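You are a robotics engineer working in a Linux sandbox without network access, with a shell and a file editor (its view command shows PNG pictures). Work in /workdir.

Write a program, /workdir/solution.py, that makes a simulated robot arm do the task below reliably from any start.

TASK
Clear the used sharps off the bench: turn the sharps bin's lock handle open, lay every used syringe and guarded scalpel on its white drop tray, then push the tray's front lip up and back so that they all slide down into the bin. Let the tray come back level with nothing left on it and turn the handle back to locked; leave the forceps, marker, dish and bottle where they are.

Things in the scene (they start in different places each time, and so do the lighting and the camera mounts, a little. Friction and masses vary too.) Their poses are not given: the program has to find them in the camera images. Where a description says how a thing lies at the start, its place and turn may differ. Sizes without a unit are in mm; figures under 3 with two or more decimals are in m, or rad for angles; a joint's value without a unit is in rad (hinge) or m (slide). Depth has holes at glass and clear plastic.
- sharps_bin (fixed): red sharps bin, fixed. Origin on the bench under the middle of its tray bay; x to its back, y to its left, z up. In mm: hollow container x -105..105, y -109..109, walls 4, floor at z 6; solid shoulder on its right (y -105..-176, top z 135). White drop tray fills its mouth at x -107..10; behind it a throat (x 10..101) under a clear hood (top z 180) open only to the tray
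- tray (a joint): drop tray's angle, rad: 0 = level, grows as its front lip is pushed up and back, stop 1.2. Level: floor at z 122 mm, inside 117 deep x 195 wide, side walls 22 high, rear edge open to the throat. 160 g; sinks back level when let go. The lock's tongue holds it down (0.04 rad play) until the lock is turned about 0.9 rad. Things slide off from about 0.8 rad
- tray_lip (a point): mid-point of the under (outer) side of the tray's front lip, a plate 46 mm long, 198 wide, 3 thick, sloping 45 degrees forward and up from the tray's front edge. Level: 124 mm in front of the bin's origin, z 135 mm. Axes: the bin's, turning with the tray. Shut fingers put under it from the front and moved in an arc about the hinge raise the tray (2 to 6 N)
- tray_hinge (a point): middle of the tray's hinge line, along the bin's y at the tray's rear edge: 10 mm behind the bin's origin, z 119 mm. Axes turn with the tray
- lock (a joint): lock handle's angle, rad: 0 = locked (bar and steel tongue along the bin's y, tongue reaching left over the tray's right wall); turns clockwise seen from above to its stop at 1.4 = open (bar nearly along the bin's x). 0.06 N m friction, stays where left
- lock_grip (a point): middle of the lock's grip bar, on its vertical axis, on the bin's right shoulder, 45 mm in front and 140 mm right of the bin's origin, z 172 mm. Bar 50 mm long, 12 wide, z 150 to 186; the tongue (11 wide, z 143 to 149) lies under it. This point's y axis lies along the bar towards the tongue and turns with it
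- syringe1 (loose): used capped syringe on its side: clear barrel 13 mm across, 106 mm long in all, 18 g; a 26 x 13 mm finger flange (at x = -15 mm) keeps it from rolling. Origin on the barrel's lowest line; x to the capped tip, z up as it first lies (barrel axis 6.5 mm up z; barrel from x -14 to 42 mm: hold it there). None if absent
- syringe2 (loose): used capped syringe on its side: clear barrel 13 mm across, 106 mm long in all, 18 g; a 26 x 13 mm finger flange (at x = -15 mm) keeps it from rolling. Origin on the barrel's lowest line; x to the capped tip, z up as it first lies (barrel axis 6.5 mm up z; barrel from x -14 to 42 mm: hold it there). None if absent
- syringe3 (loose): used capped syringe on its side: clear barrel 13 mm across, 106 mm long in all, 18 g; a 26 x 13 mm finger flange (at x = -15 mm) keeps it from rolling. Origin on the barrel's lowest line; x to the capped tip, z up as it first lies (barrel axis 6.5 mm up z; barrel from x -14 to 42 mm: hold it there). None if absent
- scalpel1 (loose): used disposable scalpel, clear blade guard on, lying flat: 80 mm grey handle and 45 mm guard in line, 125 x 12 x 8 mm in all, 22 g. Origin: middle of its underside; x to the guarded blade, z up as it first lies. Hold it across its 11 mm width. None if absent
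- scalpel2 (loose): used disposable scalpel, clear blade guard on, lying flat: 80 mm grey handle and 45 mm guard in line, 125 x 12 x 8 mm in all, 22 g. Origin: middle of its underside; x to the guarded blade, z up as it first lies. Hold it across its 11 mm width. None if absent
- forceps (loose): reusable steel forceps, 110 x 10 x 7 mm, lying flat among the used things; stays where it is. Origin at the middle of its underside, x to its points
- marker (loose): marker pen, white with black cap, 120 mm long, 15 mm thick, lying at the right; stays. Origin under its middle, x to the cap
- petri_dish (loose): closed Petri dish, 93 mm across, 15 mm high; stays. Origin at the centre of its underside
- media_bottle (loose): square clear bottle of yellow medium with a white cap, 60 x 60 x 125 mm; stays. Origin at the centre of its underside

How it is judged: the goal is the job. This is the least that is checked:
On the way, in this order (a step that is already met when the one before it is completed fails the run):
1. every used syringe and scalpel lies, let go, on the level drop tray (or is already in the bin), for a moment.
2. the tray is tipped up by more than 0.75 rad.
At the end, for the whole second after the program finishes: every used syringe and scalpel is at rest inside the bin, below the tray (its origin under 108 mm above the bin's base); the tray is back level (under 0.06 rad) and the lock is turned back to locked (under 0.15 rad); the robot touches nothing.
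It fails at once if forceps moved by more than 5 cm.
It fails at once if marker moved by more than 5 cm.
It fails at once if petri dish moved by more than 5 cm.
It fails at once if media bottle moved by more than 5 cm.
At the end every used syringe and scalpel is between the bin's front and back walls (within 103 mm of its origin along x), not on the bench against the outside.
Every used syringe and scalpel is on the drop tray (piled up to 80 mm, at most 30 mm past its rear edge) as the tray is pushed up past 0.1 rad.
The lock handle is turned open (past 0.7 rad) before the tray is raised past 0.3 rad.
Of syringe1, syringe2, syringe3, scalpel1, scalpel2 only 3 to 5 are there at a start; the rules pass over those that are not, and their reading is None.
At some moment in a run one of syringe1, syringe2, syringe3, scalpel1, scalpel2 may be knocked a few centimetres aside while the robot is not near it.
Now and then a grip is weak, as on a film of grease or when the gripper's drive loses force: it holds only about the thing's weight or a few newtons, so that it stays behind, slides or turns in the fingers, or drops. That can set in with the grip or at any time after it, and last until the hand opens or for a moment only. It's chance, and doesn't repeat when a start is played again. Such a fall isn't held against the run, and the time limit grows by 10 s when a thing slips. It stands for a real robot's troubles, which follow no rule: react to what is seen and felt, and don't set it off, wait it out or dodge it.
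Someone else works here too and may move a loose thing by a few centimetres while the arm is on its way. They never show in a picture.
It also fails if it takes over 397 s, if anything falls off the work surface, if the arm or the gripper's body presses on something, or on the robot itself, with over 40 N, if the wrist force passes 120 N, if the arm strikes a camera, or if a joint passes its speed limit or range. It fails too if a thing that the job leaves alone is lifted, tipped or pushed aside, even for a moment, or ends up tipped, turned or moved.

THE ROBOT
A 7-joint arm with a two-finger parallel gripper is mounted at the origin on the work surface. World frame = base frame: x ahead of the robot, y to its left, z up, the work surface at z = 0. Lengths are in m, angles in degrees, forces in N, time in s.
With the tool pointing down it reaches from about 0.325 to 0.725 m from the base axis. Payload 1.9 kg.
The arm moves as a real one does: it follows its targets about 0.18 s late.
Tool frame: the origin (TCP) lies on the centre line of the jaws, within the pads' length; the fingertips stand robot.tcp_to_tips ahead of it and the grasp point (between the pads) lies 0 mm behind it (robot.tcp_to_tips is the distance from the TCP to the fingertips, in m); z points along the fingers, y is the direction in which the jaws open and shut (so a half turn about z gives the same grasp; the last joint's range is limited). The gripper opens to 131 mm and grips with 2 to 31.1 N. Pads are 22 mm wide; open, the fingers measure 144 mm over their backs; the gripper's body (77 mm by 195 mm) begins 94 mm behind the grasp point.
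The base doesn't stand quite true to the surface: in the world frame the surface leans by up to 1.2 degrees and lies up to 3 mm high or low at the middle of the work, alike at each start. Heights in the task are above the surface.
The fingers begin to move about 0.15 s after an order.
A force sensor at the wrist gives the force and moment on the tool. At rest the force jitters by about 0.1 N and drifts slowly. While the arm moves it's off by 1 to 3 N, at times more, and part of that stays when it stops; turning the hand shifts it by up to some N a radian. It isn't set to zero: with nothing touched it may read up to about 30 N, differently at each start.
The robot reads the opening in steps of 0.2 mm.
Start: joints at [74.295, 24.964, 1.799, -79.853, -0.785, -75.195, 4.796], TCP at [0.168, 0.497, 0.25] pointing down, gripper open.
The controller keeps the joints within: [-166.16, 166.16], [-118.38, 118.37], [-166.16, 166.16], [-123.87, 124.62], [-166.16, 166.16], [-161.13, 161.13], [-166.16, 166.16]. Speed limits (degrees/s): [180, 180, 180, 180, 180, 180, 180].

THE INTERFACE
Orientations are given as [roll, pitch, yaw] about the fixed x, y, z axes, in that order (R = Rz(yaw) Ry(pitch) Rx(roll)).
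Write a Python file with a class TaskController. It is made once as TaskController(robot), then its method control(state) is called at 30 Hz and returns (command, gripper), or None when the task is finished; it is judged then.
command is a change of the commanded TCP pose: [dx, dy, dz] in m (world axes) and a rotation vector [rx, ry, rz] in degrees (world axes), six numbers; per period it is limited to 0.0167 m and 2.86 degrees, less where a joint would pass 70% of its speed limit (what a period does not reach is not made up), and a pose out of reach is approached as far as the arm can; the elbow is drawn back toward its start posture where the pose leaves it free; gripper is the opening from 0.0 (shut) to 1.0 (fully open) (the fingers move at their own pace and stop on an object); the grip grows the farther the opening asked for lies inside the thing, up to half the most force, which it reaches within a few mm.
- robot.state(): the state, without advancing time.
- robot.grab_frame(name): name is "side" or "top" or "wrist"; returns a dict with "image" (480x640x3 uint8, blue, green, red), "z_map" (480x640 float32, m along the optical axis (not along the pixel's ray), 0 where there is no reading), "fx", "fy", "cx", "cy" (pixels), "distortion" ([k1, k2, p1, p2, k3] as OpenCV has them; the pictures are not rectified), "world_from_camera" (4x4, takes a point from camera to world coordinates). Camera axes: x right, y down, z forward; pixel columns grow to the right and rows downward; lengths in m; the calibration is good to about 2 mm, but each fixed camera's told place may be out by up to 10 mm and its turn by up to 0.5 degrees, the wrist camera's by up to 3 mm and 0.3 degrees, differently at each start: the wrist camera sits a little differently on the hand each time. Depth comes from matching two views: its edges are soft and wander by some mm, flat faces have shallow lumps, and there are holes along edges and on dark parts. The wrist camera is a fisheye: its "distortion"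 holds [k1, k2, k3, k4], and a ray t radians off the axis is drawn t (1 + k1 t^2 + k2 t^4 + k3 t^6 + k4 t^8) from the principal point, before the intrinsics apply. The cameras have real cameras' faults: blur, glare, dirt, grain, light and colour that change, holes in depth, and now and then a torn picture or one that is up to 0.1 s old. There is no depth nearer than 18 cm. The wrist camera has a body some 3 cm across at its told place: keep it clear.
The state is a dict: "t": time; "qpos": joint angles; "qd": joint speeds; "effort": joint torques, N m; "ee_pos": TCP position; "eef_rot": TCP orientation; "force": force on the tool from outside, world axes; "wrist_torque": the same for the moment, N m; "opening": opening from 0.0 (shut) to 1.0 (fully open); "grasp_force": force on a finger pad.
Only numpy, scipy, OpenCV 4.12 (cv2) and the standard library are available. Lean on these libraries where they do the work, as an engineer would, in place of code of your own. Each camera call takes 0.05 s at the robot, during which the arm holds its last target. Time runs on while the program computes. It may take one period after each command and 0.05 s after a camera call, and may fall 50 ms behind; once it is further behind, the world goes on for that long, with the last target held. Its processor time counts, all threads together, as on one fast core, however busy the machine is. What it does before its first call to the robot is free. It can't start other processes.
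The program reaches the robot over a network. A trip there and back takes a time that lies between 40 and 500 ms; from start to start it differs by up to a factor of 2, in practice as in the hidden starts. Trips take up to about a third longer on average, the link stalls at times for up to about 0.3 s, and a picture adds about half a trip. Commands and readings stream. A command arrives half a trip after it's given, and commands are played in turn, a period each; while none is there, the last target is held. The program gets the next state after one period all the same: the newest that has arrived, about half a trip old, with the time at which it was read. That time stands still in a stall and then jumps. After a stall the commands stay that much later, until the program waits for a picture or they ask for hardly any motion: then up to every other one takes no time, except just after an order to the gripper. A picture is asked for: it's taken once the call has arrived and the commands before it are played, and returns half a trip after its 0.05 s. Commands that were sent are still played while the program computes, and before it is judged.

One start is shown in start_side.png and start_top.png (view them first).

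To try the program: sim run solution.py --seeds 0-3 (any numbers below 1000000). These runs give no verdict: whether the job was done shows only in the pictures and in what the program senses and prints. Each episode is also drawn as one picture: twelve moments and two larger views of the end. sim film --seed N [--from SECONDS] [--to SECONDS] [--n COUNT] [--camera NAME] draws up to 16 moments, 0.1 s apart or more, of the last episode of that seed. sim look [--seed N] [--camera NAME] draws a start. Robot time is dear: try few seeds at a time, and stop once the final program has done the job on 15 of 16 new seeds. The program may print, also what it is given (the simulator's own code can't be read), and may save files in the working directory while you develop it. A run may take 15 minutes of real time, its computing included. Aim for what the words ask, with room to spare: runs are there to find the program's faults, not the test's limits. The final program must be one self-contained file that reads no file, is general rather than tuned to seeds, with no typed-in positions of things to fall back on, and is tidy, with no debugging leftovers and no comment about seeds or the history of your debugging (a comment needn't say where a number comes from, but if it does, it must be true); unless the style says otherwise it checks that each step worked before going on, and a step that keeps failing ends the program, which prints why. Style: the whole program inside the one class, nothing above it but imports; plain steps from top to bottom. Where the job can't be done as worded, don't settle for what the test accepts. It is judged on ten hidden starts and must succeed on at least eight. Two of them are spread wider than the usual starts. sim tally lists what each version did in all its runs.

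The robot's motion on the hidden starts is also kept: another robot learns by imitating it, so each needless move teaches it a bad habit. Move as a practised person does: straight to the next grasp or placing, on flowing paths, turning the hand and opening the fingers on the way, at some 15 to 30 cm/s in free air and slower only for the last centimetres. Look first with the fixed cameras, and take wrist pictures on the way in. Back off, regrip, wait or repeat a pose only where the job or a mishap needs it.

View /workdir/start_side.png

View /workdir/start_top.png

```bash
cd /workdir; ls -la; sim --help; sim run --help; sim look --help; sim film --help; nproc; python3 -c "import scipy,numpy,cv2;print(scipy.__version__,numpy.__version__,cv2.__version__)"
```

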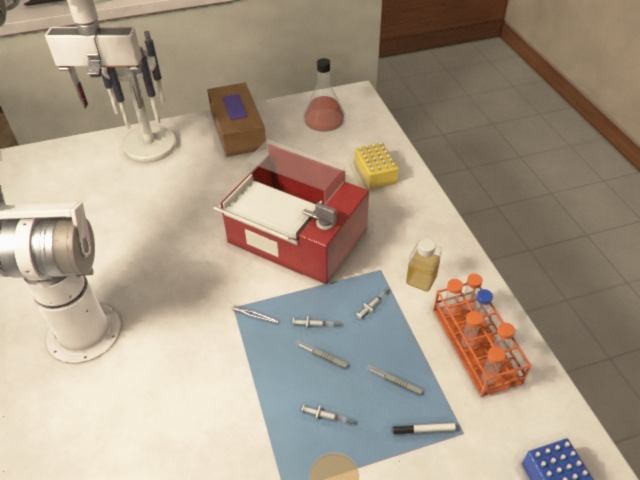

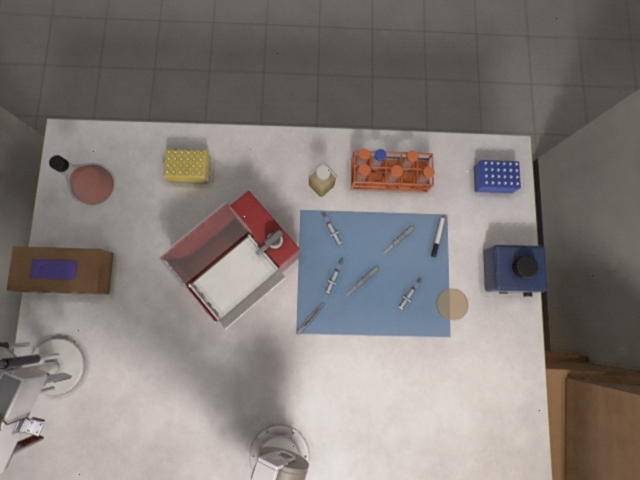

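```text
total 724
drwxr-xr-x  3 agent agent   4096 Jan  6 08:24 .
drwxr-xr-x 23 root  root    4096 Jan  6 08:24 ..
drwxr-xr-x  2 agent agent   4096 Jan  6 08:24 pics
-rw-r--r--  1 agent agent 377791 Jan  1  1970 start_side.png
-rw-r--r--  1 agent agent 344685 Jan  1  1970 start_top.png
usage: sim [-h] {run,look,film,tally} ...

positional arguments:
  {run,look,film,tally}

options:
  -h, --help            show this help message and exit
usage: sim run [-h] [--seeds SEEDS] [--film] program

positional arguments:
  program

options:
  -h, --help     show this help message and exit
  --seeds SEEDS
  --film
usage: sim look [-h] [--seed SEED] [--camera CAMERA]

options:
  -h, --help       show this help message and exit
  --seed SEED
  --camera CAMERA
usage: sim film [-h] [--seed SEED] [--from START] [--to STOP] [--n N]
                [--camera CAMERA]

options:
  -h, --help       show this help message and exit
  --seed SEED
  --from START
  --to STOP
  --n N
  --camera CAMERA
4
1.16.1 2.3.5 4.12.0
```

```bash
cd /workdir; for s in 1 2 3 4 5 6; do sim look --seed $s --camera top; done; sim look --seed 1 --camera wrist; sim look --seed 1; ls -la pics; sim tally
```

```text
picture: /workdir/pics/look_1.png
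picture: /workdir/pics/look_2.png
picture: /workdir/pics/look_3.png
picture: /workdir/pics/look_4.png
picture: /workdir/pics/look_5.png
picture: /workdir/pics/look_6.png
picture: /workdir/pics/look_7.png
picture: /workdir/pics/look_8.png
total 2848
drwxr-xr-x 2 agent agent   4096 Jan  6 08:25 .
drwxr-xr-x 3 agent agent   4096 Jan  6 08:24 ..
-rw-r--r-- 1 agent agent 320725 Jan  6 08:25 look_1.png
-rw-r--r-- 1 agent agent 423586 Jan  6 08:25 look_2.png
-rw-r--r-- 1 agent agent 346453 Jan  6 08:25 look_3.png
-rw-r--r-- 1 agent agent 324978 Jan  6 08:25 look_4.png
-rw-r--r-- 1 agent agent 325768 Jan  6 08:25 look_5.png
-rw-r--r-- 1 agent agent 445251 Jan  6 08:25 look_6.png
-rw-r--r-- 1 agent agent 323743 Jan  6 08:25 look_7.png
-rw-r--r-- 1 agent agent 377396 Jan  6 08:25 look_8.png
no runs yet
```

```bash
cd /workdir; python3 -c "
import cv2,numpy as np
im=[cv2.imread(f'pics/look_{i}.png') for i in range(1,9)]
print([i.shape for i in im])
cv2.imwrite('m.png',np.vstack([np.hstack(im[0:2]),np.hstack(im[2:4]),np.hstack(im[4:6]),np.hstack(im[6:8])]))"
```

View /workdir/m.png

```text
[(480, 640, 3), (480, 640, 3), (480, 640, 3), (480, 640, 3), (480, 640, 3), (480, 640, 3), (480, 640, 3), (480, 640, 3)]
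```

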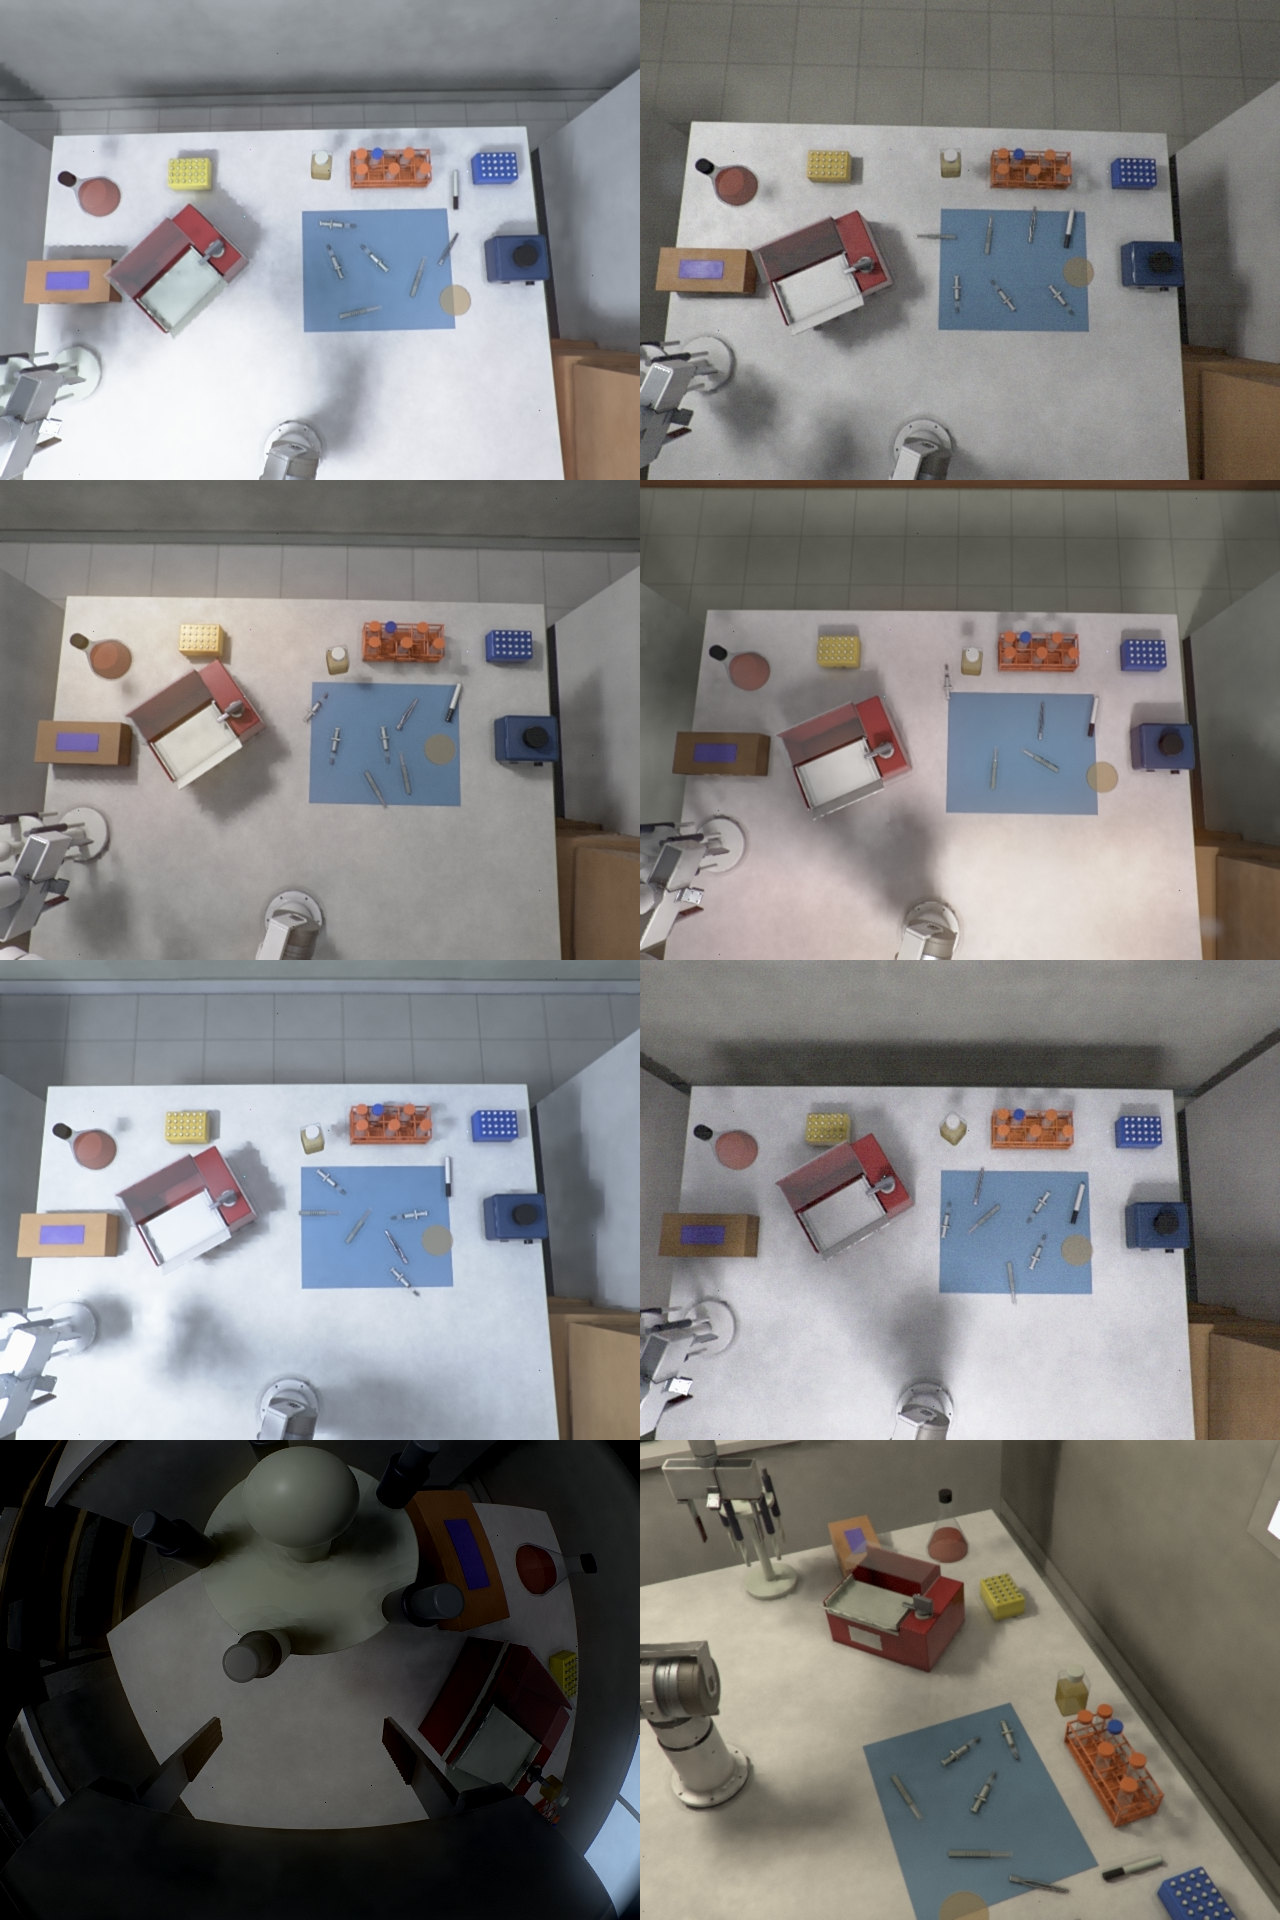

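```bash
cd /workdir; mkdir -p data; cat > cap.py <<'E'
import numpy as np, pickle, time, os
class TaskController:
    def __init__(s, robot):
        s.r=robot
        print([a for a in dir(robot) if not a.startswith('_')], robot.tcp_to_tips)
        d={'state':robot.state()}
        print(d['state'])
        for n in ['top','side','wrist','top','side']:
            f=robot.grab_frame(n); d.setdefault(n,[]).append(f)
            print(n, robot.state()['t'])
        k=len(os.listdir('data'))
        pickle.dump(d,open(f'data/s{k}_{os.getpid()}.pkl','wb'))
        np.set_printoptions(precision=4,suppress=True)
        for n in ['top','side','wrist']: print(n,{k:v for k,v in d[n][0].items() if k not in('image','z_map')})
    def control(s,st): return None
E
sim run cap.py --seeds 0-0; ls data
```

```text
seed 0: ran (4.18 s)
  peaks (forces smoothed over 0.04 s; joint_speed as a share of its limit): {'wrist_N': 0.12, 'joint_speed': 0.0}
  printed:
    ['PlanningError', 'grab_frame', 'state', 'tcp_to_tips'] 0.011
    {'t': 0.0, 'qpos': array([ 74.28269118,  25.49040979,   1.8663366 , -79.86216813,
            -0.68035126, -75.19741416,   4.79556947]), 'qd': array([-0.06999752, -0.26424644, -0.10636227,  0.15074561, -0.0395661 ,
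            0.23092466, -0.00236259]), 'effort': array([ 3.67511828e-01, -2.44921454e+01, -1.39980279e+00,  9.68088219e+00,
           -6.36063632e-01,  1.68804432e-02,  2.87923448e-02]), 'ee_pos': array([0.1669755 , 0.49733392, 0.24449665]), 'eef_rot': array([-179.89840891,    0.54709814,   71.35305776]), 'force': array([  7.43292389,  14.58296358, -24.44540164]), 'wrist_torque': array([ 0.3637928 , -0.45678408, -0.16545102]), 'grasp_force': 0.0, 'opening': 1.0001219326322208}
    top 0.4083
    side 0.9917
    wrist 1.5667
    top 2.1417
    side 2.7167
    top {'fx': 432.33, 'fy': 431.8, 'cx': 318.2, 'cy': 241.64, 'distortion': array([-0.0535,  0.0622,  0.    ,  0.0009, -0.0204]), 'world_from_camera': array([[-0.0102, -0.9846,  0.1745,  0.368 ],
           [-0.9999,  0.0098, -0.0028, -0.0854],
           [ 0.0011, -0.1745, -0.9846,  1.2456],
           [ 0.    ,  0.    ,  0.    ,  1.    ]])}
    side {'fx': 609.3333333333333, 'fy': 609.3333333333333, 'cx': 327.23333333333335, 'cy': 253.1, 'distortion': array([-0.0038,  0.    ,  0.    ,  0.    ,  0.    ]), 'world_from_camera': array([[ 0.9472, -0.228 ,  0.2252,  0.2722],
           [-0.3201, -0.7101,  0.6272, -0.8965],
           [ 0.0169, -0.6662, -0.7456,  1.0809],
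           [ 0.    ,  0.    ,  0.    ,  1.    ]])}
    wrist {'fx': 246.16, 'fy': 246.18400000000003, 'cx': 312.924, 'cy': 252.57600000000002, 'distortion': array([-0.0232,  0.0018, -0.0002, -0.0006]), 'world_from_camera': array([[ 0.9473, -0.3083, -0.0873,  0.1995],
           [-0.3204, -0.9129, -0.2529,  0.5682],
           [-0.0017,  0.2675, -0.9635,  0.4102],
           [ 0.    ,  0.    ,  0.    ,  1.    ]])}
1 run
s0_1350.pkl
```

```bash
cd /workdir; cat > cap.py <<'E'
import numpy as np, pickle, time, os
class TaskController:
    def __init__(s, robot):
        d={'state':robot.state()}
        for n in ['top','side','top']:
            f=robot.grab_frame(n); d.setdefault(n,[]).append(f)
        print(robot.state()['t'])
        pickle.dump(d,open(f'data/c_{time.time():.3f}.pkl','wb'))
    def control(s,st): return None
E
for s in 1 2 3 4 5 6 7 8 9 10 11; do sim run cap.py --seeds $s-$s | tail -2 | head -1; mv data/c_* data/s$s.pkl; done; mv data/s0_* data/s0.pkl
cat > util.py <<'E'
import numpy as np, cv2, pickle
np.set_printoptions(precision=4,suppress=True,linewidth=160)
def K(f): return np.array([[f['fx'],0,f['cx']],[0,f['fy'],f['cy']],[0,0,1.]])
def rays(f):
    u,v=np.meshgrid(np.arange(640.),np.arange(480.)); p=np.stack([u,v],-1).reshape(-1,1,2)
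    D=np.array(f['distortion'],float)
    n=cv2.fisheye.undistortPoints(p,K(f),D) if len(D)==4 else cv2.undistortPoints(p,K(f),D)
    return np.dstack([n.reshape(480,640,2),np.ones((480,640))])
def cloud(f):
    T=f['world_from_camera']; P=(rays(f)*f['z_map'][...,None])@T[:3,:3].T+T[:3,3]; P[f['z_map']==0]=np.nan; return P
def proj(f,P):
    T=f['world_from_camera']; c=((P.reshape(-1,3)-T[:3,3])@T[:3,:3]); D=np.array(f['distortion'],float)
    if len(D)==4: uv=cv2.fisheye.projectPoints(c.reshape(-1,1,3),np.zeros(3),np.zeros(3),K(f),D)[0]
    else: uv=cv2.projectPoints(c,np.zeros(3),np.zeros(3),K(f),D)[0]
    return uv.reshape(P.shape[:-1]+(2,))
E
python3 -c "
from util import *
d=pickle.load(open('data/s0.pkl','rb'))
o=[]
for n in ['top','side']:
    f=d[n][0];P=cloud(f);z=P[...,2]
    a=cv2.applyColorMap(np.clip(np.nan_to_num(z)/0.25*255,0,255).astype('u1'),cv2.COLORMAP_TURBO);a[np.isnan(z)]=0
    b=cv2.applyColorMap(np.clip((np.nan_to_num(z)+.025)/0.05*255,0,255).astype('u1'),cv2.COLORMAP_TURBO);b[np.isnan(z)]=0
    o.append(np.hstack([f['image'],a,b]))
cv2.imwrite('m.png',np.vstack(o))
"
```

View /workdir/m.png

```text
    1.4917
    1.3417
    1.0333
    1.25
    1.525
    0.9667
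    1.3083
    0.9917
    0.9167
    1.1333
    1.4917
```

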